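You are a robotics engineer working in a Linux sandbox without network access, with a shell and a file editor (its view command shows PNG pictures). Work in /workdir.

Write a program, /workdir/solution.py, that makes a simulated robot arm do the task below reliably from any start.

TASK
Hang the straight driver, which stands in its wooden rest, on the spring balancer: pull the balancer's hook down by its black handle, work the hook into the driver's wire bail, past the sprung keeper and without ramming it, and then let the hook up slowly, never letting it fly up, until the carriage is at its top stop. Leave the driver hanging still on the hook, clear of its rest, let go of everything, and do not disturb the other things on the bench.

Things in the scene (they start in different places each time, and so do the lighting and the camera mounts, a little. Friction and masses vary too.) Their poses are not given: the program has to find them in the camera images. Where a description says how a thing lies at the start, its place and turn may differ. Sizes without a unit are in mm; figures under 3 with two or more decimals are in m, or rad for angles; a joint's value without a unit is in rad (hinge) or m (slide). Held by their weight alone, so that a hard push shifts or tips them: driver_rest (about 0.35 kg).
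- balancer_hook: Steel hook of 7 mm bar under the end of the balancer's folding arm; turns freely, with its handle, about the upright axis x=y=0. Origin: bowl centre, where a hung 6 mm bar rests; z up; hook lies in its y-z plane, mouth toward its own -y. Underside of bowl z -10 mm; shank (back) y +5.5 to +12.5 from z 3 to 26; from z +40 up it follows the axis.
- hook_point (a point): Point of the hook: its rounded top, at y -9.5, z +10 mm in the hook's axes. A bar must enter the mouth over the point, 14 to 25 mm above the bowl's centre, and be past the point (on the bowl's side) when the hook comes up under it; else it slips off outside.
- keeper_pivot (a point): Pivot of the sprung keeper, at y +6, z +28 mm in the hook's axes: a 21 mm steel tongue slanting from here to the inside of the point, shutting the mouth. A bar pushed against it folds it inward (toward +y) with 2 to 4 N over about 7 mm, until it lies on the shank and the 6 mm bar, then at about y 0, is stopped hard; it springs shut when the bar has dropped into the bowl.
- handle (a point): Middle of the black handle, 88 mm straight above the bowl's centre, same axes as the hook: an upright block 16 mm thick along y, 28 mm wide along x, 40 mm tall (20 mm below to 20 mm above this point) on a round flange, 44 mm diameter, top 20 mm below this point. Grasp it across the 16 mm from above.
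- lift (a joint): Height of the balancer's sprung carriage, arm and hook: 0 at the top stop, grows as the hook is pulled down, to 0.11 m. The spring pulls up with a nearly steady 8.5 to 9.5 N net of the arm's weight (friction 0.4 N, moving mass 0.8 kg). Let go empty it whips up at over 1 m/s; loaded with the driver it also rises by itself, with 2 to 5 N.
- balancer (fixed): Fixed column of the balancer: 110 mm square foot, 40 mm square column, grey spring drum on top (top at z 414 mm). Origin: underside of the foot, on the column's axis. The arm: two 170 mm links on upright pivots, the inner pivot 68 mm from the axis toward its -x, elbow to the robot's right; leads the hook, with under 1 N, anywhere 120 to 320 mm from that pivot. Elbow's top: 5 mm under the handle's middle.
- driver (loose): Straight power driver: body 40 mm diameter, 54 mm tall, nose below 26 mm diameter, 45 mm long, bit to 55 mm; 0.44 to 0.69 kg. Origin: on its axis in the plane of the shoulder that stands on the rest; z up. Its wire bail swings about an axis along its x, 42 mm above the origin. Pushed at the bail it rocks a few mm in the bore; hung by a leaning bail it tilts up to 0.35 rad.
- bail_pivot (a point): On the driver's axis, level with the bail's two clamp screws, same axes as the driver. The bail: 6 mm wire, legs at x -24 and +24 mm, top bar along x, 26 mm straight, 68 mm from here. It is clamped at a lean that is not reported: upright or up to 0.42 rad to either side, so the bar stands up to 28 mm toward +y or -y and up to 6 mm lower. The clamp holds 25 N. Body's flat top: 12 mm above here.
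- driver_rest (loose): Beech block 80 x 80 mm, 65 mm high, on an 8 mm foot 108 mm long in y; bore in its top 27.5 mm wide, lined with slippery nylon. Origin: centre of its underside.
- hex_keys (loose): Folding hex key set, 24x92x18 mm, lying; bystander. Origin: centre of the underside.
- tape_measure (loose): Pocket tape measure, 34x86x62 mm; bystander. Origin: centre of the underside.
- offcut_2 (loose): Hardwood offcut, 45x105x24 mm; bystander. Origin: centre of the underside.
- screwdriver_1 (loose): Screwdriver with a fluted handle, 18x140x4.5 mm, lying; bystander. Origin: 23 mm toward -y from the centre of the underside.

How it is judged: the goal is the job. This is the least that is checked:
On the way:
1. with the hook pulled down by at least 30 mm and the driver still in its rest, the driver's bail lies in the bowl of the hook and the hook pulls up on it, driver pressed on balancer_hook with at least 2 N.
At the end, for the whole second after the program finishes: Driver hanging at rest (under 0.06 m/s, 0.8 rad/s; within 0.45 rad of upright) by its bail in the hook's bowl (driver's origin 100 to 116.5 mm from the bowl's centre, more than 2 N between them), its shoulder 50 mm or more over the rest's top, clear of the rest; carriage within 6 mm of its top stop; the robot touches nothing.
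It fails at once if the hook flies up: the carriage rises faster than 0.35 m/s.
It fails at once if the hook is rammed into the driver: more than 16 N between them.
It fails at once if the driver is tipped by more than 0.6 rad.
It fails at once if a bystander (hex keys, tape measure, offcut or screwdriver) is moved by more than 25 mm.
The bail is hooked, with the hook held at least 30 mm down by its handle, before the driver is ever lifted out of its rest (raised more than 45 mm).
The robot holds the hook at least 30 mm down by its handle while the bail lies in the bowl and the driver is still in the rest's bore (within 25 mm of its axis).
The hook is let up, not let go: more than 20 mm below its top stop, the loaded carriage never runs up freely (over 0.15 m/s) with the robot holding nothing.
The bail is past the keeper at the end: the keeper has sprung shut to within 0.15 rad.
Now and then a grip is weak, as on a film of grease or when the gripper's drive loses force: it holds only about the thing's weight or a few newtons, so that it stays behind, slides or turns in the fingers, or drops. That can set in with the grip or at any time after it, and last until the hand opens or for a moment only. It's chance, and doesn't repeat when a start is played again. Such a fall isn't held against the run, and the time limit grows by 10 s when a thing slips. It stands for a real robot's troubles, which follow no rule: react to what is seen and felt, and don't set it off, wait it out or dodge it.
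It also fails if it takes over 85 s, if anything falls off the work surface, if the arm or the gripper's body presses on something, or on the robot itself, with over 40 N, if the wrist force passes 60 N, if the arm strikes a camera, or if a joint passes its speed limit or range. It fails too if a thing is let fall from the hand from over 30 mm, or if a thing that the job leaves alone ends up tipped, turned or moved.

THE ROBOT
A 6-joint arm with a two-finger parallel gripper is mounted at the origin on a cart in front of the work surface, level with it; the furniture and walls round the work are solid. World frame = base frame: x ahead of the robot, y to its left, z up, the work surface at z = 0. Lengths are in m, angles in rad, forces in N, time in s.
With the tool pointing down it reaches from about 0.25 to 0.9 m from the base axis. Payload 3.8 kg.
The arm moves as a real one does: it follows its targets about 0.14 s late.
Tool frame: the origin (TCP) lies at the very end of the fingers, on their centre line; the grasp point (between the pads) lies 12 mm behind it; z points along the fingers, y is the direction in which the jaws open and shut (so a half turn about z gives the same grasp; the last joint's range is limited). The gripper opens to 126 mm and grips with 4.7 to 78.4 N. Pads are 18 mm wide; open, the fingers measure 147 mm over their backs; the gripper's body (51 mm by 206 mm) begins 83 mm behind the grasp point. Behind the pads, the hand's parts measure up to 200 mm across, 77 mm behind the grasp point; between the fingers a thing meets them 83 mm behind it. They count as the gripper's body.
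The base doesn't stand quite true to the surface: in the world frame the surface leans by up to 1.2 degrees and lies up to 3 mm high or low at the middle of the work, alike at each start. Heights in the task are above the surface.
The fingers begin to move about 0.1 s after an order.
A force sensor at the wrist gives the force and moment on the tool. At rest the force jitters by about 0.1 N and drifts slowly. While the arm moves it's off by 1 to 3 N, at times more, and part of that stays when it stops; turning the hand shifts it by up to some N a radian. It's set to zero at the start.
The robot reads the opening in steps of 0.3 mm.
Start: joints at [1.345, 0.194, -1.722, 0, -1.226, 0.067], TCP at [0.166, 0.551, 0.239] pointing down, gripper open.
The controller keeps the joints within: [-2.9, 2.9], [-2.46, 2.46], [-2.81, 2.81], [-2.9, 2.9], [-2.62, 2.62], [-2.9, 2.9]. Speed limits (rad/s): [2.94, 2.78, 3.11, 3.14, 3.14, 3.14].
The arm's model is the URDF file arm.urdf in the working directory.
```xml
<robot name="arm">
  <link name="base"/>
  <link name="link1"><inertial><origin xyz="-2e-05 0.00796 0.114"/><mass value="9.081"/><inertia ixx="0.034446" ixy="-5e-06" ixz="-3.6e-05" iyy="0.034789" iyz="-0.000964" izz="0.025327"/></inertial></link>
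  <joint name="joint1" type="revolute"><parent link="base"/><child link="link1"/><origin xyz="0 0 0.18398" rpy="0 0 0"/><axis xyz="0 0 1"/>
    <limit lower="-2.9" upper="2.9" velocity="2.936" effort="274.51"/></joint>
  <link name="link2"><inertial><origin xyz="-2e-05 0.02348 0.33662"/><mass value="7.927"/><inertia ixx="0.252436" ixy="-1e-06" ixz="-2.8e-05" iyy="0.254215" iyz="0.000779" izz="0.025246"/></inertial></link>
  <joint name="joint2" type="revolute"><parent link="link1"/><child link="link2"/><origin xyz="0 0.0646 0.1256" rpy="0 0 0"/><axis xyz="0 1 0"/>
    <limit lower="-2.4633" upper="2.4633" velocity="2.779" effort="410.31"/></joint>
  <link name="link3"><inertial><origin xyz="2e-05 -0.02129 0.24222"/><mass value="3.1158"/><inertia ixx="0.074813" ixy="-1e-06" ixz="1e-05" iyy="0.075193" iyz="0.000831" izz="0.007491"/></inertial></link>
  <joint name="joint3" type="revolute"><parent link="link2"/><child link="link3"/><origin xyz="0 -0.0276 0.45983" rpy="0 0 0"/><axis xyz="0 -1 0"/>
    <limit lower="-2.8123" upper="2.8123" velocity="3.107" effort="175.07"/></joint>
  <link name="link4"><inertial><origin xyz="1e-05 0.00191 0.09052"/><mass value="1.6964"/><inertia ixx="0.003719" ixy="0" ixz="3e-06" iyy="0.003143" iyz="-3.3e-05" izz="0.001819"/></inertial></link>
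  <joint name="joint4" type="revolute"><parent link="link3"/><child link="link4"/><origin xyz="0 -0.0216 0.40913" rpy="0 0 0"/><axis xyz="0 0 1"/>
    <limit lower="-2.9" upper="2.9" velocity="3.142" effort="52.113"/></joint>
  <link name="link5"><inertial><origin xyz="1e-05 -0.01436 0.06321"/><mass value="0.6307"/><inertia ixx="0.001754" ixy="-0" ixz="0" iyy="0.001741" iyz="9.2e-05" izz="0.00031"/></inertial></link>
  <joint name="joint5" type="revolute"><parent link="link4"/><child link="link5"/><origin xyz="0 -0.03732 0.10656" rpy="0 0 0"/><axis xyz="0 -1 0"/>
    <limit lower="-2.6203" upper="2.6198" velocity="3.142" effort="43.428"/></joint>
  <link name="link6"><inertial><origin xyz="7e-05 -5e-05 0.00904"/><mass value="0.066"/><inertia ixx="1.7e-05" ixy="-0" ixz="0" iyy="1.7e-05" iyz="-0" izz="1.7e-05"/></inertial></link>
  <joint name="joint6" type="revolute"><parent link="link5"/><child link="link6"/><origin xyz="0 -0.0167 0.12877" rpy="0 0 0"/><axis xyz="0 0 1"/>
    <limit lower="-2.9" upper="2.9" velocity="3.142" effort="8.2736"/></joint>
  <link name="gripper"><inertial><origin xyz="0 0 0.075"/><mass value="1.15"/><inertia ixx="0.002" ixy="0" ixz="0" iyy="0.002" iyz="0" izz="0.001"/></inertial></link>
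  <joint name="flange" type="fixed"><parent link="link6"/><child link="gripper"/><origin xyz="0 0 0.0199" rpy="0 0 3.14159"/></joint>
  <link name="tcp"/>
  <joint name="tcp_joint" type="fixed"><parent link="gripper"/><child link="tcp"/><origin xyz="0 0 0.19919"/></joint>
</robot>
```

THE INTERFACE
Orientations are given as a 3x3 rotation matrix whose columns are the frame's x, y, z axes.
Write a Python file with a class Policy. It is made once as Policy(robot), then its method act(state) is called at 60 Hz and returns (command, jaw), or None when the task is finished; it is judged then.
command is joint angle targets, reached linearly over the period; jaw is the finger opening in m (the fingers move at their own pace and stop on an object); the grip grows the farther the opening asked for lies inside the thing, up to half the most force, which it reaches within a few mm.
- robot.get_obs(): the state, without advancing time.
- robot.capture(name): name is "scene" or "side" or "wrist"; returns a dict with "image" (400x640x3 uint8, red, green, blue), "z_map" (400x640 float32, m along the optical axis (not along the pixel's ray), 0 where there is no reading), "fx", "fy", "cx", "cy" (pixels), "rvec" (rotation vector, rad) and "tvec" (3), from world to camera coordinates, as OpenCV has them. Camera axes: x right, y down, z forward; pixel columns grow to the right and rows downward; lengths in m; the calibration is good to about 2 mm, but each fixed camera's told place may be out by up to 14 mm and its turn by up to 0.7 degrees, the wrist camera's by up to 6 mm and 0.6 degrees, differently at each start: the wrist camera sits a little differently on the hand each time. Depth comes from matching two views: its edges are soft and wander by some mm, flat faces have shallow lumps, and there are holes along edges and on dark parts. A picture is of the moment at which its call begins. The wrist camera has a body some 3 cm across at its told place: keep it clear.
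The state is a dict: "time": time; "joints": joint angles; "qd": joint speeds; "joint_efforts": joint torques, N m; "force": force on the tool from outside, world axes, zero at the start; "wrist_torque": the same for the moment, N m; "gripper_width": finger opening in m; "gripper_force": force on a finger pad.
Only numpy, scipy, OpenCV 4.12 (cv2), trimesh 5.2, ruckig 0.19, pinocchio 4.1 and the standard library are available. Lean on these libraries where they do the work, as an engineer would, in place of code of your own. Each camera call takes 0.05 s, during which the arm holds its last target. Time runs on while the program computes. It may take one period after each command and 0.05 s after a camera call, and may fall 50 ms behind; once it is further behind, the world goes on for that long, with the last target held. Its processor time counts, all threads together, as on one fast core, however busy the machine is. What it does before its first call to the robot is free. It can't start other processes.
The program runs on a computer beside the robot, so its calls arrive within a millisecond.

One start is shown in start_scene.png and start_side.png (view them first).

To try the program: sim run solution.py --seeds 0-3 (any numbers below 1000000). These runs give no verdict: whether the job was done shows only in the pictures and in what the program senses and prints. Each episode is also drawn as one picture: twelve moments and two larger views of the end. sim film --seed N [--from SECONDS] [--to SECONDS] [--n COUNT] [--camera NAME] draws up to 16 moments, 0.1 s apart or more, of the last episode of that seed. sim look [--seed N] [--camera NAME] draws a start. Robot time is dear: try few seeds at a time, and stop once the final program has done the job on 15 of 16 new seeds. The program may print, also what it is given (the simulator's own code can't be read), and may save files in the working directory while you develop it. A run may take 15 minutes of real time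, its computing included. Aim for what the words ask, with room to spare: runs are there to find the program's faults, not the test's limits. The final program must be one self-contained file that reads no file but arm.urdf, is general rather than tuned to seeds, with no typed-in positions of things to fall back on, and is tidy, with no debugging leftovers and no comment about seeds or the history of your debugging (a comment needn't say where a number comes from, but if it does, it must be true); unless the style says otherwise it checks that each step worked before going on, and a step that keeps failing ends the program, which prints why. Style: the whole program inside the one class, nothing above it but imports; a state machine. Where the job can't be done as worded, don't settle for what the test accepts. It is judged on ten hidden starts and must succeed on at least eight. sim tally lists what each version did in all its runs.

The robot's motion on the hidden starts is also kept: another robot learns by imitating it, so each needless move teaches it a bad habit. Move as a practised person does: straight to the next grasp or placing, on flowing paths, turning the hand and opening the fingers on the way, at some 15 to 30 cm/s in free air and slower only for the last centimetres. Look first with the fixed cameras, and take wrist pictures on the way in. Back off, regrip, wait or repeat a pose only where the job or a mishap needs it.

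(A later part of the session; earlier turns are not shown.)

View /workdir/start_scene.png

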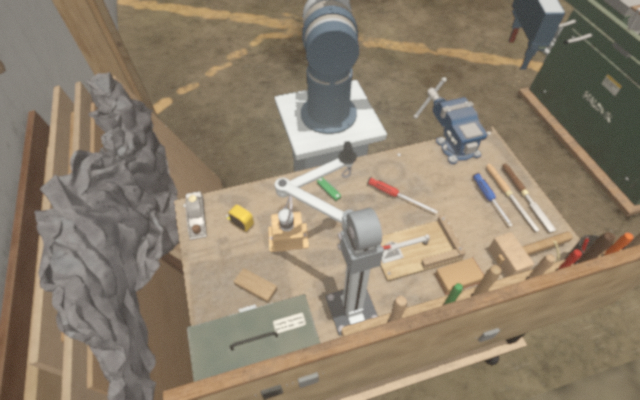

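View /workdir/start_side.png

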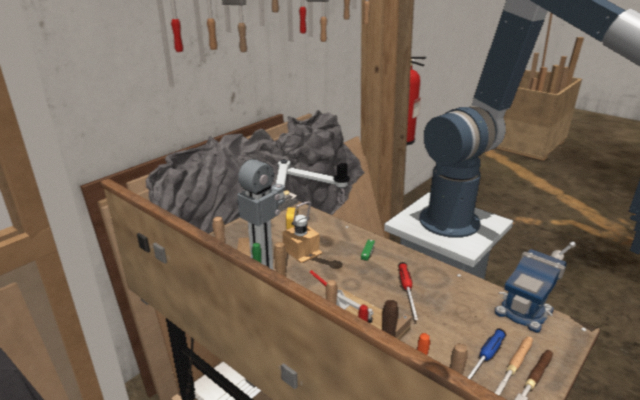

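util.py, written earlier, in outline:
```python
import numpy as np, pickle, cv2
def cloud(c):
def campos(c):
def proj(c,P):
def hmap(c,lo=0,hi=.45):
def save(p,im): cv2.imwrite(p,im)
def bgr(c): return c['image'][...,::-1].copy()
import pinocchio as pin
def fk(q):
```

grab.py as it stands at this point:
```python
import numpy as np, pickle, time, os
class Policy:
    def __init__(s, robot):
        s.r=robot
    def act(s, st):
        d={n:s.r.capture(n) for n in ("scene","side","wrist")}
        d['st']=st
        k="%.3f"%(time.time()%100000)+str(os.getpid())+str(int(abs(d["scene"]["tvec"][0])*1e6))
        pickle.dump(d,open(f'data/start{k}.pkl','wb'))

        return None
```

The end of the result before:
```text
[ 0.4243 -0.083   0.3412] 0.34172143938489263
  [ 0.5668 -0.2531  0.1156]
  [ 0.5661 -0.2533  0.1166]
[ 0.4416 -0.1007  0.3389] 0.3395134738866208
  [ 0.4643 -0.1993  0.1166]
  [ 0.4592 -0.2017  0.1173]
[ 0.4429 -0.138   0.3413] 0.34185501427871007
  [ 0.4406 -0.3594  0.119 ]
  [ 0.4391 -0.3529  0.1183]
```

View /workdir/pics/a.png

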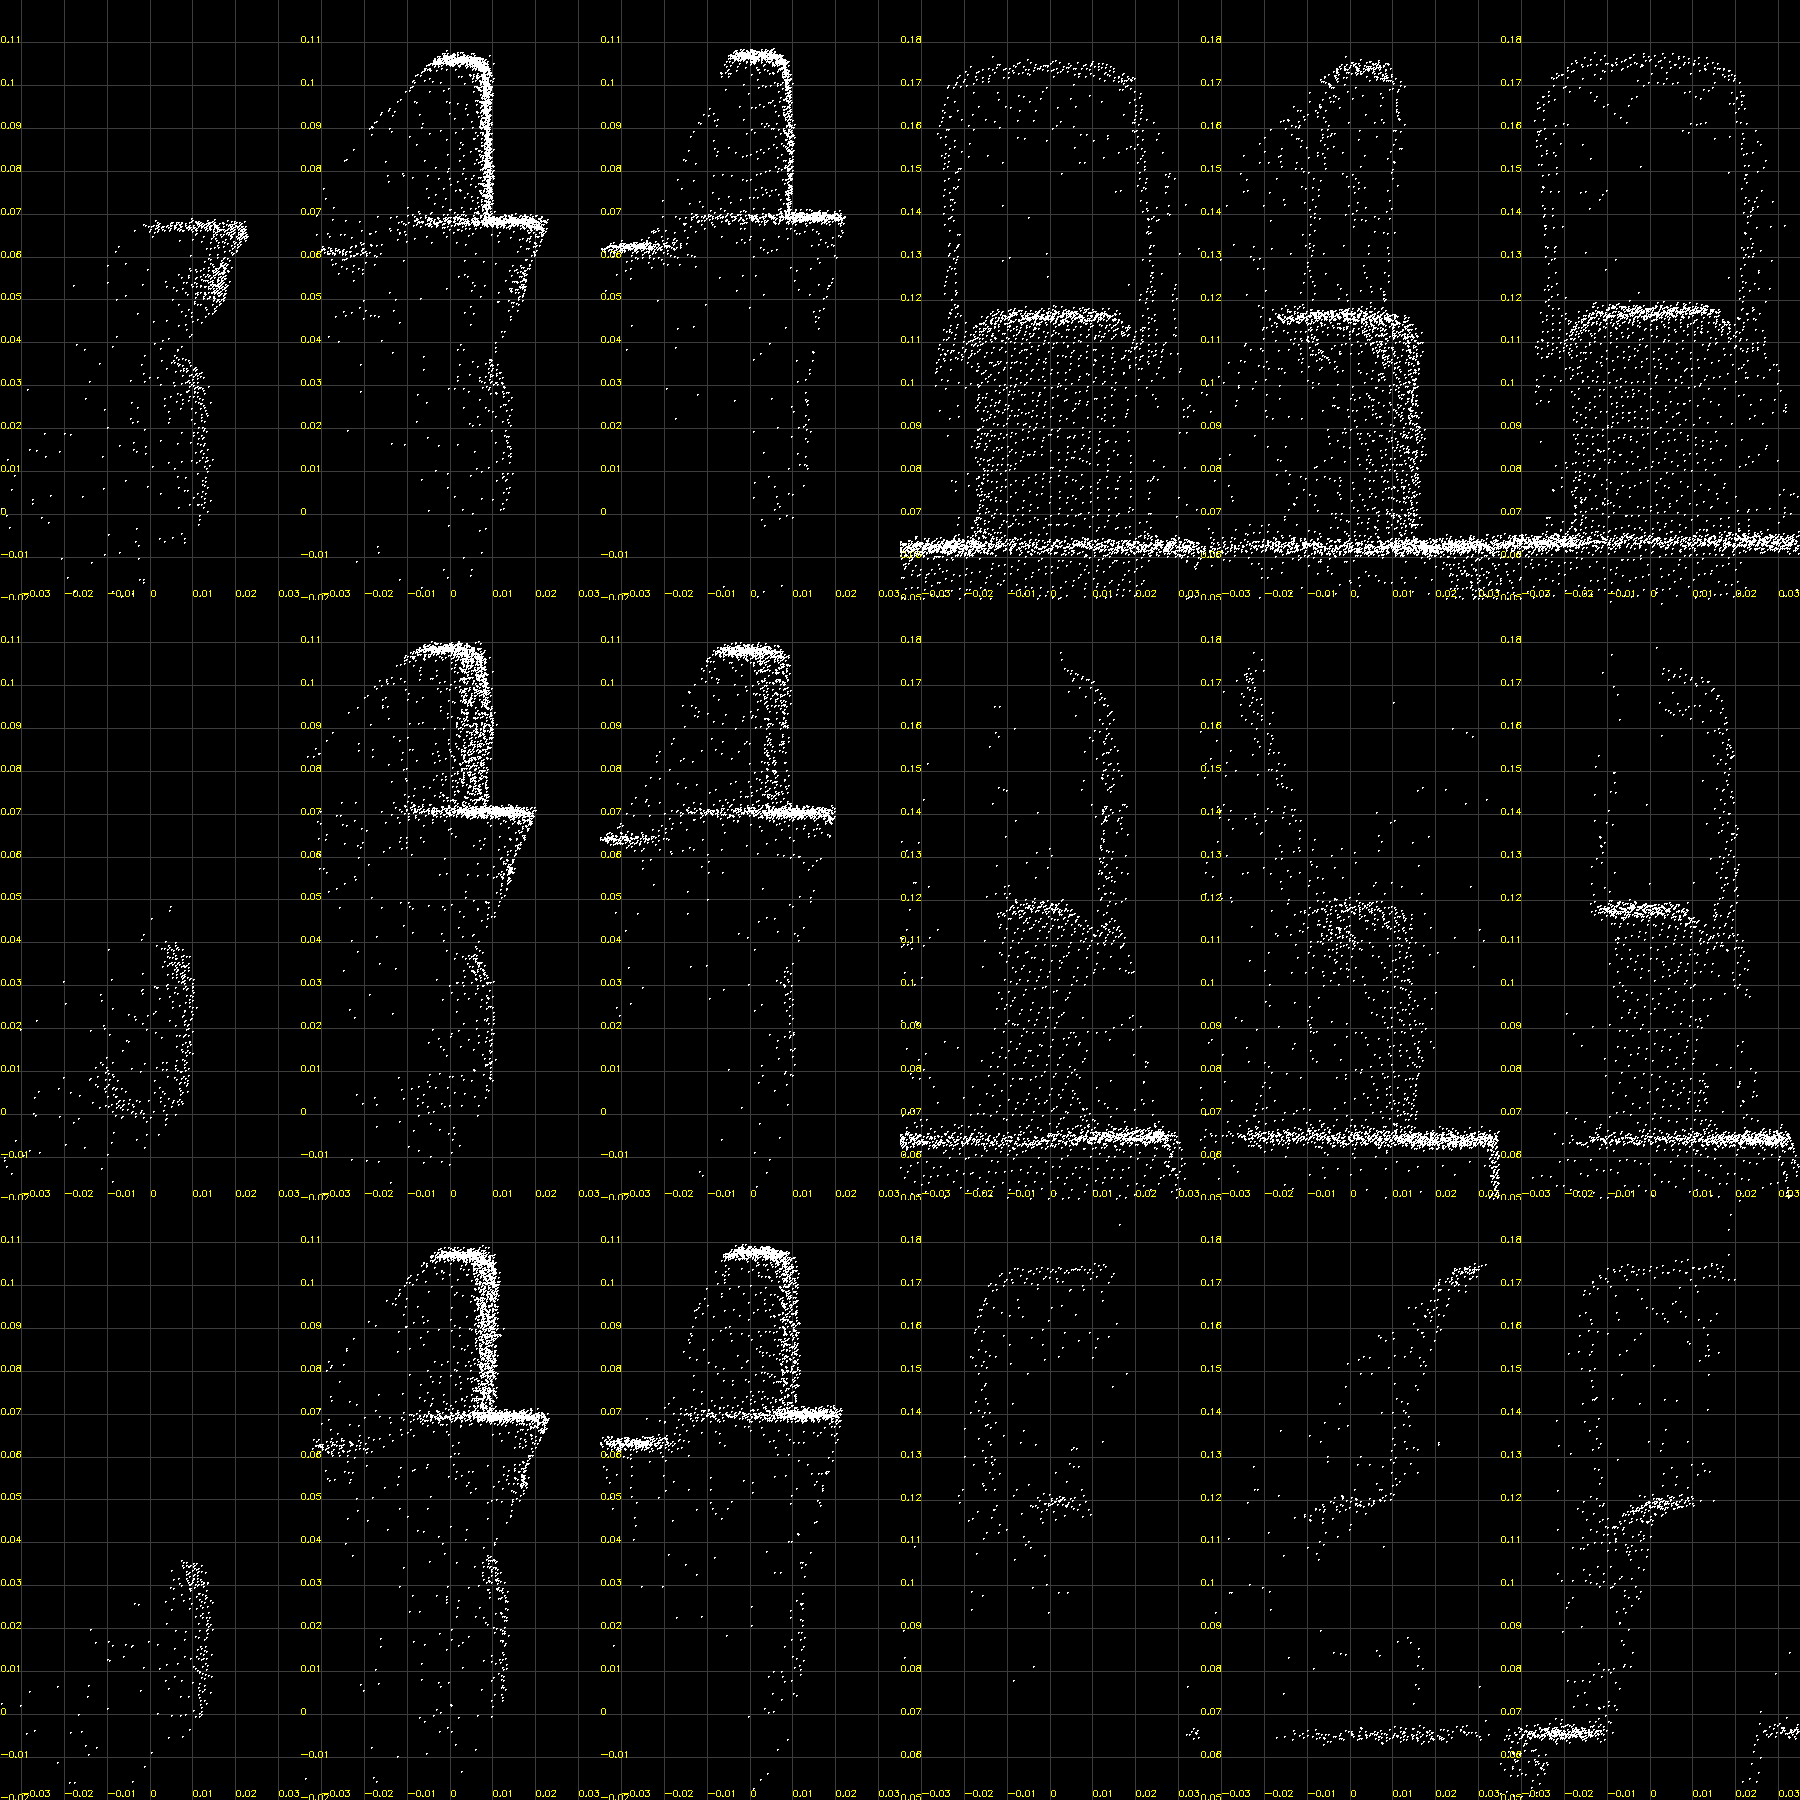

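```bash
cd /workdir; cat > solution.py <<'E'
import cv2
import numpy as np
import pinocchio as pin
import ruckig
from scipy import ndimage
from scipy.interpolate import BPoly
from scipy.optimize import least_squares
from scipy.spatial.transform import Rotation


class Policy:
    """Hangs the driver on the spring balancer.

    A state machine: each state is a generator that yields once per control period and returns
    the next state. Places are in the bench frame (the world frame, turned level with the bench);
    a pose is (x, y, z, yaw) with the hand pointing down. The fingertips bear on the handle's
    flange, so the spring cannot pull the handle through a weak grip.
    """

    PERIOD = 1 / 60
    TRIES = 3

    # Balancer; the hook's heights are above the centre of its bowl.
    DRUM_TOP = 0.414
    FLANGE = 0.068
    HANDLE_HEIGHT = 0.040
    HANDLE_THICKNESS = 0.016

    # Driver in its rest; heights are above the bench.
    REST_TOP = 0.065
    BODY_TOP = 0.119
    BODY_RADIUS = 0.020
    BAIL_PIVOT = 0.107
    BAIL_LENGTH = 0.068
    BAIL_HALF_WIDTH = 0.024
    BAIL_CORNER = 0.011
    WIRE_RADIUS = 0.003
    MAX_LEAN = 0.42
    PIVOT_OVER_SHOULDER = 0.042
    NOSE = 0.045
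    BIT = 0.055
    MASS_CENTRE = 0.018      # over the shoulder
    BIT_PLAY = 0.010         # of the bit, from the bore's axis to its wall

    # Hand.
    PAD_HALF_WIDTH = 0.009
    JAW_CLEAR = 0.040
    JAW_NEAR = 0.022
    JAW_GRIP = 0.008

    # Hooking: where the bail's bar is, seen from the hook.
    STANDOFF = 0.035         # ahead of the hook's axis, before going in
    ENTRY_HEIGHT = 0.0185    # over the bowl's centre, going in
    OVERTRAVEL = 0.001       # behind the hook's axis, to make up for the driver's rocking

    def __init__(self, robot):
        self.robot = robot
        self.model = pin.buildModelFromUrdf("arm.urdf")
        self.data = self.model.createData()
        self.tcp = self.model.getFrameId("tcp")
        self.level = np.eye(3)            # bench axes in the world frame
        self.camera_shift = np.zeros(3)   # wrist camera's mounting error, in its own axes
        self.obs = self.joints = self.pose = self.jaw = None
        self.speed = 0.0                  # along the path, handed from one move to the next
        self.forces = []                  # wrist force history, bench axes
        self.handle = None                # pose of the flange's top at the top stop
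        self.hook_points = []             # depth points seen around the hook
        self.mouth = -1                   # side of the hand's y axis (to its left) that the mouth faces
        self.grip = np.zeros(3)           # flange's top, seen from the fingertips
        self.driver = None                # rough x, y of the driver's axis, bench height there
        self.bail = None                  # x, y, z of the pivot, yaw, lean
        self.failures = {}
        self.state = self.survey()

    def act(self, state):
        self.obs = state
        self.forces.append(state["force"] @ self.level)
        if self.joints is None:
            self.joints, self.jaw = np.array(state["joints"]), state["gripper_width"]
        while self.state is not None:
            try:
                next(self.state)
                return self.joints, self.jaw
            except StopIteration as finished:
                self.state = finished.value() if finished.value else None
        return None

    # ------------------------------------------------------------------ states

    def survey(self):
        """Find the bench, the handle and the driver with the fixed cameras."""
        views = [self.bench_view(self.robot.capture(name)) for name in ("scene", "side")]
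        slope = np.mean([plane[:2] for _, plane in views], axis=0)
        self.level = Rotation.from_rotvec([slope[1], -slope[0], 0]).as_matrix()
        self.pose = self.hand_pose(self.joints)
        for points, plane in views:
            balancer = self.find_balancer(points)
            driver = balancer and self.find_driver(points, balancer[0])
            if driver is not None:
                column, top = balancer
                self.outward = np.arctan2(column[1], column[0])
                self.handle = np.r_[top - [0, 0, self.HANDLE_HEIGHT], self.outward]
                self.driver = np.r_[driver, 0.0]
                self.calibrate_wrist()
                return self.reach
        yield
        return self.retry("the balancer and the driver are not in the pictures", self.survey)

    def reach(self):
        """Sweep over to the handle, looking at it on the way, and come down astride it."""
        self.jaw, self.handle_seen = self.JAW_CLEAR, False
        goal = lambda: self.handle + [0, 0, 0.010, 0]
        start, end = self.pose, goal()
        over = end + [0, 0, 0.14, 0]
        rise = start + 0.35 * (over - start)
        rise[2:] = max(start[2], end[2] + 0.09), start[3] + 0.6 * (end[3] - start[3])
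        stopped = yield from self.move(
            [rise, over, end], 0.30, 0.03, goal=goal, look=self.look_at_handle,
            looks=(0.30, 0.21, 0.13, 0.08),
            until=lambda: not self.handle_seen and self.left < 0.075)
        if stopped:
            yield from self.wait(0.3)
            self.look_at_handle()
            return self.reach if self.handle_seen else self.retry("the handle is not in view", self.survey)
        self.mouth = self.find_mouth()
        return self.grasp

    def grasp(self):
        """Feel for the flange with the fingertips, then close on the handle."""
        self.jaw, self.free = self.JAW_NEAR, self.force(6)
        touched = yield from self.move(
            [self.handle - [0, 0, 0.012, 0]], 0.03, until=lambda: self.force(2)[2] - self.free[2] > 5)
        self.top = self.hand_pose(self.obs["joints"])[2]
        if touched:
            self.jaw = self.JAW_GRIP
            yield from self.wait(1.0, until=lambda: self.obs["gripper_force"] > 10 and self.holding())
            if self.holding():
                return self.carry
        self.jaw = self.JAW_CLEAR
        yield from self.move([self.handle + [0, 0, 0.09, 0]], 0.10)
        return self.retry("the fingers did not close on the handle", self.reach)

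    def carry(self):
        """Pull the hook down and lead it to face the bail, looking at the bail on the way."""
        self.bail_seen = False
        start, end = self.pose, self.standoff()
        lead = self.standoff(0.06)
        middle = (start + lead) / 2
        middle[2] = lead[2] + 0.02
        yield from self.move([middle, lead, end], 0.18, 0.03, goal=self.standoff, look=self.look_at_bail,
                             looks=(0.11, 0.06, 0.02))
        if not self.bail_seen:
            return self.retry("the bail is not in view", None)
        return self.hook_in

    def hook_in(self):
        """Slide the hook's point under the bar until the bar has folded the keeper."""
        self.free = self.force(10)
        yield from self.move([self.at_bar(-self.OVERTRAVEL, self.ENTRY_HEIGHT)], 0.03)
        return self.seat

    def seat(self):
        """Let the hook up under the bar until it carries the driver."""
        yield from self.move([self.at_bar(0, -0.008)], 0.03, 0.03)
        return self.lift

    def lift(self):
        """Let the hook up, leading it over to where the driver will hang without swinging."""
        lean = self.bail[4]
        bar = np.array([self.BAIL_LENGTH * np.sin(lean), self.PIVOT_OVER_SHOULDER + self.BAIL_LENGTH * np.cos(lean)])
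        tilt = np.arctan2(bar[0], bar[1] - self.MASS_CENTRE)
        tip = (self.BIT + self.MASS_CENTRE) * np.sin(tilt)
        swing = bar[0] + tip - np.clip(tip, -self.BIT_PLAY, self.BIT_PLAY)
        shift = -swing * np.r_[-np.sin(self.bail[3]), np.cos(self.bail[3]), 0, 0]
        yield from self.move([self.at_bar(0, -0.036)], 0.05, 0.03)
        out = self.at_bar(0, -0.047)
        end = out + shift
        end[2] = self.top - 0.003
        yield from self.move([out, out, out + shift, out + shift, end], 0.03)
        return self.settle

    def settle(self):
        yield from self.wait(2.0)
        return self.release

    def release(self):
        self.jaw = self.JAW_NEAR
        yield from self.wait(0.2)
        yield from self.move([self.pose + [0, 0, 0.008, 0]], 0.03, 0.03)
        self.jaw = self.JAW_CLEAR
        yield from self.move([self.pose + [0, 0, 0.06, 0]], 0.15)
        yield from self.wait(0.2)
        self.wrist_view()
        return None

    def retry(self, reason, state):
        """The state to try again from, or None once the same step has failed too often."""
        self.failures[reason] = self.failures.get(reason, 0) + 1
        if state is None or self.failures[reason] >= self.TRIES:
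            print("Giving up:", reason)
            return None
        print("Trying again:", reason)
        return state

    # ------------------------------------------------------------------ places

    def at_bar(self, ahead, above):
        """Hand pose with the bail's bar this far ahead of the hook's axis and above its bowl."""
        yaw, lean = self.bail[3:]
        axes = self.turn(yaw)
        bar = self.bail[:3] + axes @ [0, np.sin(lean), np.cos(lean)] * self.BAIL_LENGTH
        return np.r_[bar + axes @ ([0, -self.mouth * ahead, self.FLANGE - above] - self.grip), yaw]

    def standoff(self, ahead=STANDOFF):
        if self.bail is not None:
            return self.at_bar(ahead, self.ENTRY_HEIGHT)
        back = self.turn(self.outward) @ [0, -self.mouth * (ahead + 0.04), 0]
        height = self.BAIL_PIVOT + self.BAIL_LENGTH + self.FLANGE - self.ENTRY_HEIGHT
        return np.r_[self.driver + back + [0, 0, height], self.outward]

    def facing_out(self, yaw):
        """Of the two yaws half a turn apart, the one with the wrist camera away from the base."""
        return self.outward + (yaw - self.outward + np.pi / 2) % np.pi - np.pi / 2

    @staticmethod
    def turn(yaw):
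        return pin.utils.rotate("z", float(yaw))

    # ------------------------------------------------------------------ motion

    def placement(self, joints):
        pin.framesForwardKinematics(self.model, self.data, joints)
        return self.data.oMf[self.tcp].copy()

    def hand_pose(self, joints):
        hand = self.placement(np.asarray(joints))
        x_axis = hand.rotation[:, 0] @ self.level
        return np.r_[hand.translation @ self.level, np.arctan2(x_axis[1], x_axis[0])]

    def command(self, pose):
        """Set the joint targets for a pose close to the last one."""
        target = pin.SE3(self.level @ self.turn(pose[3]) @ np.diag([1.0, -1, -1]), self.level @ pose[:3])
        for _ in range(3):
            error = pin.log6(self.placement(self.joints).actInv(target)).vector
            jacobian = pin.computeFrameJacobian(self.model, self.data, self.joints, self.tcp)
            self.joints = self.joints + np.linalg.solve(jacobian, error)
        self.pose = pose

    @staticmethod
    def profile(start, goal, goal_speed, speed, acceleration, braking, jerk):
        """Jerk-limited motion from start = (position, velocity, acceleration) to goal."""
        size = len(goal)
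        request, motion = ruckig.InputParameter(size), ruckig.Trajectory(size)
        request.current_position, request.current_velocity, request.current_acceleration = start
        request.target_position, request.target_velocity = goal, goal_speed
        request.max_velocity, request.max_jerk = speed, jerk
        request.max_acceleration, request.min_acceleration = acceleration, [-b for b in braking]
        ruckig.Ruckig(size).calculate(request, motion)
        return motion

    def move(self, controls, speed, end_speed=0.0, goal=None, look=None, looks=(), until=None):
        """Follow the Bezier curve from the present pose through the given control poses.

        look() is called at each of the distances in looks before the end, and the curve is then
        eased over to end at goal(). Returns True if until() cut the move short.
        """
        curve = BPoly(np.array([self.pose, *controls])[:, None], [0, 1])(np.linspace(0, 1, 200))
        along = np.r_[0, np.cumsum(np.linalg.norm(np.diff(curve, axis=0) * [1, 1, 1, 0.08], axis=1))]
        length = along[-1]
        progress = self.profile(([0], [self.speed], [0]), [length], [end_speed], [speed], [0.6], [0.3], [2.5])
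        scale, still = np.array([1, 1, 1, 10]), np.zeros(4)
        ease = lambda start, offset: self.profile(
            start, offset, still, 0.12 * scale, 0.4 * scale, 0.4 * scale, 3 * scale)
        easing, eased_at = ease((still, still, still), still), 0.0
        looks = [d for d in looks if d < length] or list(looks[-1:])
        began = self.obs["time"]
        now = lambda: self.obs["time"] - began + self.PERIOD
        while True:
            (done,), (self.speed,), _ = progress.at_time(min(now(), progress.duration))
            offset = easing.at_time(min(now() - eased_at, easing.duration))
            self.left = length - done
            self.command(np.array([np.interp(done, along, axis) for axis in curve.T]) + offset[0])
            arrived = now() >= max(progress.duration, eased_at + easing.duration)
            yield
            if until and until():
                self.speed = 0.0
                return True
            if looks and self.left <= looks[0]:
                looks.pop(0)
                look()
                easing, eased_at = ease(offset, goal() - curve[-1]), now() - self.PERIOD
            elif arrived:
                if now() > progress.duration + 0.1:
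                    self.speed = 0.0
                return False

    def wait(self, seconds, until=None):
        end = self.obs["time"] + seconds
        self.speed = 0.0
        while self.obs["time"] < end and not (until and until()):
            yield

    # ------------------------------------------------------------------ touch

    def force(self, periods):
        return np.mean(self.forces[-periods:], axis=0)

    def holding(self):
        return abs(self.obs["gripper_width"] - self.HANDLE_THICKNESS) < 0.003

    # ------------------------------------------------------------------ fixed cameras

    @staticmethod
    def cloud(picture, shift=(0, 0, 0), rows=None):
        """World points of a picture's depth readings."""
        depth = picture["z_map"][:rows]
        v, u = np.nonzero(depth)
        z = depth[v, u]
        points = np.c_[(u - picture["cx"]) / picture["fx"] * z, (v - picture["cy"]) / picture["fy"] * z, z]
        return (points + shift - picture["tvec"]) @ cv2.Rodrigues(np.array(picture["rvec"], float))[0]

    def bench_view(self, picture):
        """Points within the arm's reach, with z as height over the bench, and the bench's plane."""
        points = self.cloud(picture)
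        radius = np.hypot(points[:, 0], points[:, 1])
        points = points[(points[:, 0] > 0.2) & (radius < 0.9) & (points[:, 2] > -0.05)]
        low = points[points[:, 2] < 0.04][::5]
        terms = np.c_[low[:, :2], np.ones(len(low))]
        plane = np.array([0, 0, np.median(low[:, 2])])
        for band in (0.015, 0.008, 0.005, 0.003, 0.003):
            flat = abs(terms @ plane - low[:, 2]) < band
            plane = np.linalg.lstsq(terms[flat], low[flat, 2], rcond=None)[0]
        points[:, 2] -= points[:, :2] @ plane[:2] + plane[2]
        return points, plane

    @staticmethod
    def cells(points):
        """Indices into a 200 x 400 grid of 5 mm cells that covers the arm's reach."""
        return tuple(np.floor((points[:, :2] + [0, 1]) / 0.005).astype(int).T)

    def count(self, points):
        grid = np.zeros((200, 400), np.float32)
        np.add.at(grid, self.cells(points), 1)
        return grid

    def find_balancer(self, points):
        """The column's x, y and the handle's top: the highest thing on the arm that joins the drum."""
        high = points[points[:, 2] > 0.65 * self.DRUM_TOP]
        parts, _ = ndimage.label(ndimage.binary_dilation(self.count(high) >= 2), np.ones((3, 3)))
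        labels = parts[self.cells(high)]
        for label in np.flatnonzero(np.bincount(labels)[1:] > 300) + 1:
            part = high[labels == label]
            drum = part[part[:, 2] > self.DRUM_TOP - 0.012, :2]
            if len(drum) < 40 or np.percentile(part[:, 2], 99) > self.DRUM_TOP + 0.01 or drum.std(0).max() > 0.03:
                continue
            column = np.median(drum, axis=0)
            distance = np.linalg.norm(part[:, :2] - column, axis=1)
            arm = part[distance > 0.12]
            if len(arm) > 100 and distance.max() < 0.45:
                top = np.sort(arm[:, 2])[-5]
                return column, np.r_[np.median(arm[arm[:, 2] > top - 0.008, :2], axis=0), top]
        return None

    def find_driver(self, points, column):
        """The driver's x, y: a small top at the body's height, ringed by the top of the rest."""
        points = points[np.linalg.norm(points[:, :2] - column, axis=1) < 0.45]
        layer = lambda height: (self.count(points[abs(points[:, 2] - height) < 0.007]) > 0).astype(np.float32)
        radius = 0.005 * np.hypot(*np.mgrid[-9:10, -9:10])
        cover = lambda grid, shape: cv2.filter2D(grid, -1, shape.astype(np.float32) / shape.sum())
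        body, ring = radius <= self.BODY_RADIUS, (radius > 0.027) & (radius <= 0.040)
        top = layer(self.BODY_TOP)
        score = (cover(top, body) - cover(top, ring)) * cover(layer(self.REST_TOP), ring)
        if score.max() < 0.06:
            return None
        return (np.array(np.unravel_index(score.argmax(), score.shape)) + 0.5) * 0.005 - [0, 1]

    # ------------------------------------------------------------------ wrist camera

    def calibrate_wrist(self):
        """Measure how far the wrist camera sits off its told place, from the open fingers' faces."""
        obs = self.robot.get_obs()
        picture, hand = self.robot.capture("wrist"), self.placement(np.asarray(obs["joints"]))
        points = (self.cloud(picture) - hand.translation) @ hand.rotation
        points = points[(abs(points[:, 2] + 0.025) < 0.013) & (abs(points[:, 0]) < 0.02)]
        errors = []
        for side in (-1, 1):
            x, y = points[:, 0], side * points[:, 1] - obs["gripper_width"] / 2
            x, y = x[abs(y) < 0.02], y[abs(y) < 0.02]
            if len(x) < 50:
                return
            front = np.median(x[y > np.percentile(y, 10) + 0.003])
            errors.append([front - self.PAD_HALF_WIDTH, side * np.median(y[abs(x - front + 0.008) < 0.005]), 0])
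        self.camera_shift = -cv2.Rodrigues(np.array(picture["rvec"], float))[0] @ hand.rotation @ np.mean(errors, axis=0)

    def wrist_view(self):
        """Bench-frame points from the wrist camera, and the hand's pose when they were taken."""
        hand = self.hand_pose(self.robot.get_obs()["joints"])
        points = self.cloud(self.robot.capture("wrist"), self.camera_shift, rows=290) @ self.level
        self.obs = self.robot.get_obs()
        return points, hand

    @staticmethod
    def near(points, centre, radius, low, high):
        """The points in an upright cylinder about centre, from low to high above it."""
        points = points[(points[:, 2] > centre[2] + low) & (points[:, 2] < centre[2] + high)]
        return points[np.hypot(*(points[:, :2] - centre[:2]).T) < radius]

    @staticmethod
    def densest(heights):
        """The height of the best-filled thin layer."""
        heights = np.sort(heights)
        ends = np.searchsorted(heights, heights + 0.003)
        first = np.argmax(ends - np.arange(len(heights)))
        return np.median(heights[first:ends[first]])

    def fit_handle(self, points, guess):
        """Pose of the flange's top, from the outline of the handle's top face and the flange's height."""
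        upper = self.near(points, guess, 0.045, self.HANDLE_HEIGHT - 0.012, self.HANDLE_HEIGHT + 0.012)
        if len(upper) < 100:
            return None
        top = self.densest(upper[:, 2])
        face = upper[abs(upper[:, 2] - top) < 0.003, :2]
        face = face[np.linalg.norm(face - np.median(face, axis=0), axis=1) < 0.021]
        centre, size, angle = cv2.minAreaRect((face * 1000).astype(np.float32))
        if not (22 < max(size) < 33 and 10 < min(size) < 20):
            return None
        centre = np.r_[np.array(centre) / 1000, top - self.HANDLE_HEIGHT]
        flange = self.near(points, centre, 0.021, -0.004, 0.007)
        if len(flange) < 40:
            return None
        return np.r_[centre[:2], self.densest(flange[:, 2]), self.facing_out(np.radians(angle + 90 * (size[1] > size[0])))]

    def look_at_handle(self):
        points, _ = self.wrist_view()
        self.hook_points.append(self.near(points, self.handle, 0.05, -0.08, -0.02))
        handle = self.fit_handle(points, self.handle)
        if handle is not None:
            self.handle, self.handle_seen = handle, True
        self.fit_bail(points)

    def find_mouth(self):
        """The side that the mouth faces: away from the shank, which stands off the hook's axis."""
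        points = self.near(np.vstack(self.hook_points), self.handle, 0.016, 0.015 - self.FLANGE, 0.030 - self.FLANGE)
        across = ((points - self.handle[:3]) @ self.turn(self.handle[3]))[:, 1]
        self.hook_points = []
        return self.mouth if len(across) < 30 else (-1 if np.median(across) > 0.003 else 1)

    def look_at_bail(self):
        """Measure the handle in the fingers and the bail in one picture, so that camera errors cancel."""
        points, hand = self.wrist_view()
        axes = self.turn(hand[3])
        local = (points - hand[:3]) @ axes
        handle = self.fit_handle(local[abs(local[:, 1]) < 0.0065 + 0.02 * (local[:, 2] < 0.008) * (abs(local[:, 0]) > 0.012)], self.grip)
        if handle is not None:
            self.grip = handle[:3] * [1, 0, 1]
        hook = np.hypot(local[:, 0] - self.grip[0], local[:, 1]) < 0.024
        self.bail_seen = self.fit_bail(points[~hook]) or self.bail_seen

    def wire_distance(self, points, pivot, yaw, lean):
        """Distance of the points from the centre line of the bail's wire."""
        x, y, z = ((points - pivot) @ self.turn(yaw)).T
        up, off = y * np.sin(lean) + z * np.cos(lean), y * np.cos(lean) - z * np.sin(lean)
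        a, b = abs(x) - self.BAIL_HALF_WIDTH + self.BAIL_CORNER, up - self.BAIL_LENGTH + self.BAIL_CORNER
        inside = np.hypot(np.maximum(a, 0), np.maximum(b, 0)) + np.minimum(np.maximum(a, b), 0) - self.BAIL_CORNER
        return np.hypot(inside, off)

    def fit_bail(self, points):
        """Fit the wire and the body's round top to the points; True if the whole bail was seen."""
        around = self.near(points, self.driver, 0.06, self.BODY_TOP - 0.012, 0.192)
        body = around[around[:, 2] < self.driver[2] + self.BODY_TOP + 0.012]
        if len(body) < 100:
            return False
        top = self.densest(body[:, 2])
        disc = body[abs(body[:, 2] - top) < 0.003]
        centre = np.r_[np.median(disc[:, :2], axis=0), top - self.BODY_TOP + self.BAIL_PIVOT]
        disc = self.near(disc, centre, 0.03, 0, 0.02)
        wire = self.near(around, centre, 0.05, 0.022, 0.078)
        if len(wire) < 60 or len(disc) < 60:
            return False
        wire, disc = wire[::len(wire) // 400 + 1], disc[::len(disc) // 150 + 1]
        leans = np.linspace(-self.MAX_LEAN, self.MAX_LEAN, 9)[:, None]
        yaws = np.arange(0, np.pi, np.pi / 16)
        cost = np.array([np.minimum(self.wire_distance(wire, centre, yaw, leans), 0.008).sum(1) for yaw in yaws])
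        i, j = np.unravel_index(cost.argmin(), cost.shape)

        def residuals(p):
            overhang = np.maximum(np.hypot(*(disc[:, :2] - p[:2]).T) - self.BODY_RADIUS + 0.002, 0)
            return np.r_[self.wire_distance(wire, np.r_[p[:2], centre[2]], p[2], p[3]) - 0.0015, overhang]

        fit = least_squares(residuals, [*centre[:2], yaws[i], leans[j, 0]], loss="cauchy", f_scale=0.002,
                            x_scale=[1, 1, 40, 15], max_nfev=15).x
        pivot, yaw = np.r_[fit[:2], centre[2]], self.facing_out(fit[2])
        lean = fit[3] * np.cos(yaw - fit[2])
        on_wire = self.wire_distance(wire, pivot, yaw, lean) < 0.0045
        across = ((wire[on_wire] - pivot) @ self.turn(yaw))[:, 0]
        self.quality = (len(wire), on_wire.mean(), np.histogram(across, [-0.03, -0.015, 0, 0.015, 0.03])[0])
        if on_wire.mean() < 0.5 or abs(lean) > self.MAX_LEAN + 0.12 or self.quality[2].min() < 8:
            return False
        self.bail = np.r_[pivot, yaw, lean]
        self.driver = pivot - [0, 0, self.BAIL_PIVOT]
        return True
E
cat > off.py <<'E'
from util import *
import time, glob, sys
from solution import Policy
class Fake:
    def __init__(s,d): s.d=d
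    def capture(s,n): return s.d[n]
    def get_obs(s): return s.d['st']
if __name__=='__main__':
  for k in range(16):
    d=pickle.load(open(f'data/start{k}.pkl','rb')); p=Policy(Fake(d)); out=[]
    for n in('scene','side'):
        t=time.time();P,pl=p.bench_view(d[n]); b=p.find_balancer(P); dr=b and p.find_driver(P,b[0]); out.append((b,dr,round(time.time()-t,3)))
    p.calibrate_wrist()
    print(k,out,p.camera_shift*1000)
  for f in sorted(glob.glob('data/ex1*')):
    log,pics=pickle.load(open(f,'rb')); d=dict(scene=pics[0],side=pics[1],wrist=pics[2],st=pics[2]['st']); r=Fake(d);p=Policy(r); p.act(d['st']); print(f,p.handle,p.driver)
    for c in pics[3:]:
        d['wrist']=c;d['st']=c['st'];p.quality=None;p.handle_seen=False;t=time.time();p.look_at_handle(); print(round(time.time()-t,3),p.handle_seen,p.handle,p.bail,p.quality)
    print(p.find_mouth())
E
export OMP_NUM_THREADS=1; python off.py | sed 's/array//g'
```

```text
0 [((([ 0.7087, -0.1357]), ([ 0.4734, -0.062 ,  0.3431])), ([ 0.4075, -0.2525]), 0.081), ((([ 0.7131, -0.1143]), ([ 0.4777, -0.0434,  0.3415])), ([ 0.4075, -0.2425]), 0.049)] [-1.968   0.9703  0.2613]
1 [(None, None, 0.043), ((([ 0.7181, -0.1623]), ([ 0.4659, -0.0876,  0.337 ])), ([ 0.4775, -0.1925]), 0.062)] [-2.7415 -3.502  -0.9345]
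2 [((([ 0.6977, -0.171 ]), ([ 0.4523, -0.1468,  0.3422])), ([ 0.4625, -0.3575]), 0.062), ((([ 0.6912, -0.1574]), ([ 0.4433, -0.1389,  0.3405])), None, 0.057)] [ 2.27   -1.5299 -0.4113]
3 [((([ 0.693 , -0.1565]), ([ 0.4265, -0.0828,  0.342 ])), ([ 0.5675, -0.2525]), 0.066), ((([ 0.7008, -0.1384]), ([ 0.4321, -0.0721,  0.3391])), None, 0.057)] [-3.4252 -2.5498 -0.6792]
4 [(None, None, 0.042), ((([ 0.7477, -0.0892]), ([ 0.5173, -0.0076,  0.3391])), ([ 0.4375, -0.2825]), 0.057)] [-1.9558  1.7487  0.4696]
5 [((([ 0.7081, -0.1511]), ([ 0.4912, -0.0478,  0.3427])), ([ 0.4275, -0.2525]), 0.049), ((([ 0.7083, -0.1344]), ([ 0.4875, -0.0387,  0.3382])), ([ 0.4275, -0.2425]), 0.054)] [-3.1961  4.5824  1.2289]
6 [((([ 0.7238, -0.1789]), ([ 0.4486, -0.1804,  0.3429])), ([ 0.5025, -0.3075]), 0.048), (None, None, 0.031)] [-4.1763  0.8019  0.2182]
7 [((([ 0.7266, -0.18  ]), ([ 0.4675, -0.153 ,  0.341 ])), ([ 0.4675, -0.2425]), 0.044), ((([ 0.7231, -0.1515]), ([ 0.4607, -0.1281,  0.3393])), ([ 0.4625, -0.2175]), 0.037)] [-3.6437  0.327   0.0907]
8 [((([ 0.6564, -0.1662]), ([ 0.4119, -0.1628,  0.3418])), ([ 0.4325, -0.3625]), 0.044), (None, None, 0.026)] [ 0.2065 -0.8656 -0.2318]
9 [((([ 0.7049, -0.1822]), ([ 0.4509, -0.0916,  0.3415])), ([ 0.4925, -0.2175]), 0.05), ((([ 0.7175, -0.1744]), ([ 0.4552, -0.091 ,  0.3401])), ([ 0.5025, -0.2225]), 0.05)] [-0.322   0.2947  0.0791]
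10 [((([ 0.7217, -0.1588]), ([ 0.5105, -0.0677,  0.3436])), ([ 0.5425, -0.1725]), 0.044), ((([ 0.7229, -0.1437]), ([ 0.5081, -0.0625,  0.3427])), ([ 0.5375, -0.1725]), 0.039)] [ 2.0164 -2.8412 -0.7619]
11 [((([ 0.6778, -0.1432]), ([ 0.4655, -0.0476,  0.3415])), ([ 0.4075, -0.2925]), 0.044), ((([ 0.6825, -0.1283]), ([ 0.4623, -0.0414,  0.3367])), ([ 0.4075, -0.2925]), 0.045)] [-1.3431  2.2309  0.598 ]
12 [(None, None, 0.038), ((([ 0.7026, -0.1662]), ([ 0.4474, -0.056 ,  0.3396])), ([ 0.3475, -0.2825]), 0.044)] [-3.682  -4.087  -1.0902]
13 [((([ 0.7228, -0.1452]), ([ 0.4702, -0.0419,  0.343 ])), ([ 0.3925, -0.3125]), 0.05), ((([ 0.7267, -0.1344]), ([ 0.471 , -0.0403,  0.3391])), ([ 0.3825, -0.3075]), 0.05)] [-4.9162  0.5571  0.1534]
14 [((([ 0.6906, -0.1402]), ([ 0.437 , -0.132 ,  0.3431])), ([ 0.4525, -0.2075]), 0.056), (None, None, 0.032)] [-3.1056 -1.8746 -0.4988]
15 [((([ 0.7082, -0.1673]), ([ 0.5014, -0.0726,  0.34  ])), ([ 0.4475, -0.2525]), 0.08), ((([ 0.7094, -0.1453]), ([ 0.4992, -0.056 ,  0.3396])), ([ 0.4425, -0.2375]), 0.062)] [3.699  0.9507 0.2511]
data/ex1_1013.pkl [ 0.4265 -0.0828  0.302  -0.2221] [ 0.5675 -0.2525  0.    ]
0.017 False [ 0.4265 -0.0828  0.302  -0.2221] None None
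0.038 True [ 0.4253 -0.0749  0.3029  0.161 ] [ 0.569  -0.2523  0.1061  0.3609  0.0939] (365, np.float64(0.6794520547945205), ([75, 39, 46, 88]))
0.034 True [ 0.4258 -0.0755  0.304   0.0428] [ 0.5689 -0.2514  0.1072  0.3474  0.0839] (302, np.float64(0.7748344370860927), ([77, 34, 42, 81]))
0.027 True [ 0.4253 -0.0764  0.3046  0.079 ] [ 0.5689 -0.2514  0.1072  0.3474  0.0839] (82, np.float64(0.7804878048780488), ([47,  0,  0, 17]))
0.019 True [ 0.4253 -0.0767  0.3049  0.0209] [ 0.5689 -0.2514  0.1072  0.3474  0.0839] None
0.021 True [ 0.425  -0.0767  0.3049  0.0127] [ 0.5689 -0.2514  0.1072  0.3474  0.0839] None
0.02 True [ 0.4255 -0.0769  0.3049  0.0431] [ 0.5689 -0.2514  0.1072  0.3474  0.0839] None
-1
data/ex1_1262.pkl [ 0.467  -0.0864  0.2973 -0.2231] [ 0.4775 -0.1875  0.    ]
0.026 False [ 0.467  -0.0864  0.2973 -0.2231] None (216, np.float64(0.6944444444444444), ([74, 33,  0, 43]))
0.034 True [ 0.4475 -0.0956  0.2975 -0.3704] None (157, np.float64(0.46496815286624205), ([ 0,  0,  0, 73]))
0.034 True [ 0.4478 -0.0956  0.2972 -0.3667] None (143, np.float64(0.5454545454545454), ([ 0,  0,  8, 70]))
0.034 True [ 0.4485 -0.0954  0.297  -0.3624] None (130, np.float64(0.6538461538461539), ([ 0,  0, 15, 70]))
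0.036 True [ 0.449  -0.0959  0.2969 -0.3721] None (141, np.float64(0.7163120567375887), ([ 0,  1, 32, 68]))
0.032 True [ 0.4489 -0.0959  0.2969 -0.3609] None (174, np.float64(0.6781609195402298), ([ 0,  7, 30, 81]))
0.035 True [ 0.4486 -0.0962  0.2969 -0.2824] None (198, np.float64(0.6767676767676768), ([ 0, 10, 40, 84]))
-1
data/ex1_3020.pkl [ 0.4523 -0.1468  0.3022 -0.2404] [ 0.4625 -0.3575  0.    ]
0.016 False [ 0.4523 -0.1468  0.3022 -0.2404] None None
0.019 True [ 0.4442 -0.1376  0.3004  0.1139] None None
0.034 True [ 0.4444 -0.1383  0.3008  0.1607] None (146, np.float64(0.6095890410958904), ([42, 24, 23,  0]))
0.035 True [ 0.4447 -0.139   0.301   0.1673] None (153, np.float64(0.6666666666666666), ([43, 31, 28,  0]))
0.02 True [ 0.4443 -0.1399  0.3012  0.2004] None None
0.019 True [ 0.4443 -0.1401  0.301   0.1834] None None
0.02 True [ 0.4445 -0.1397  0.301   0.1728] None None
-1
```

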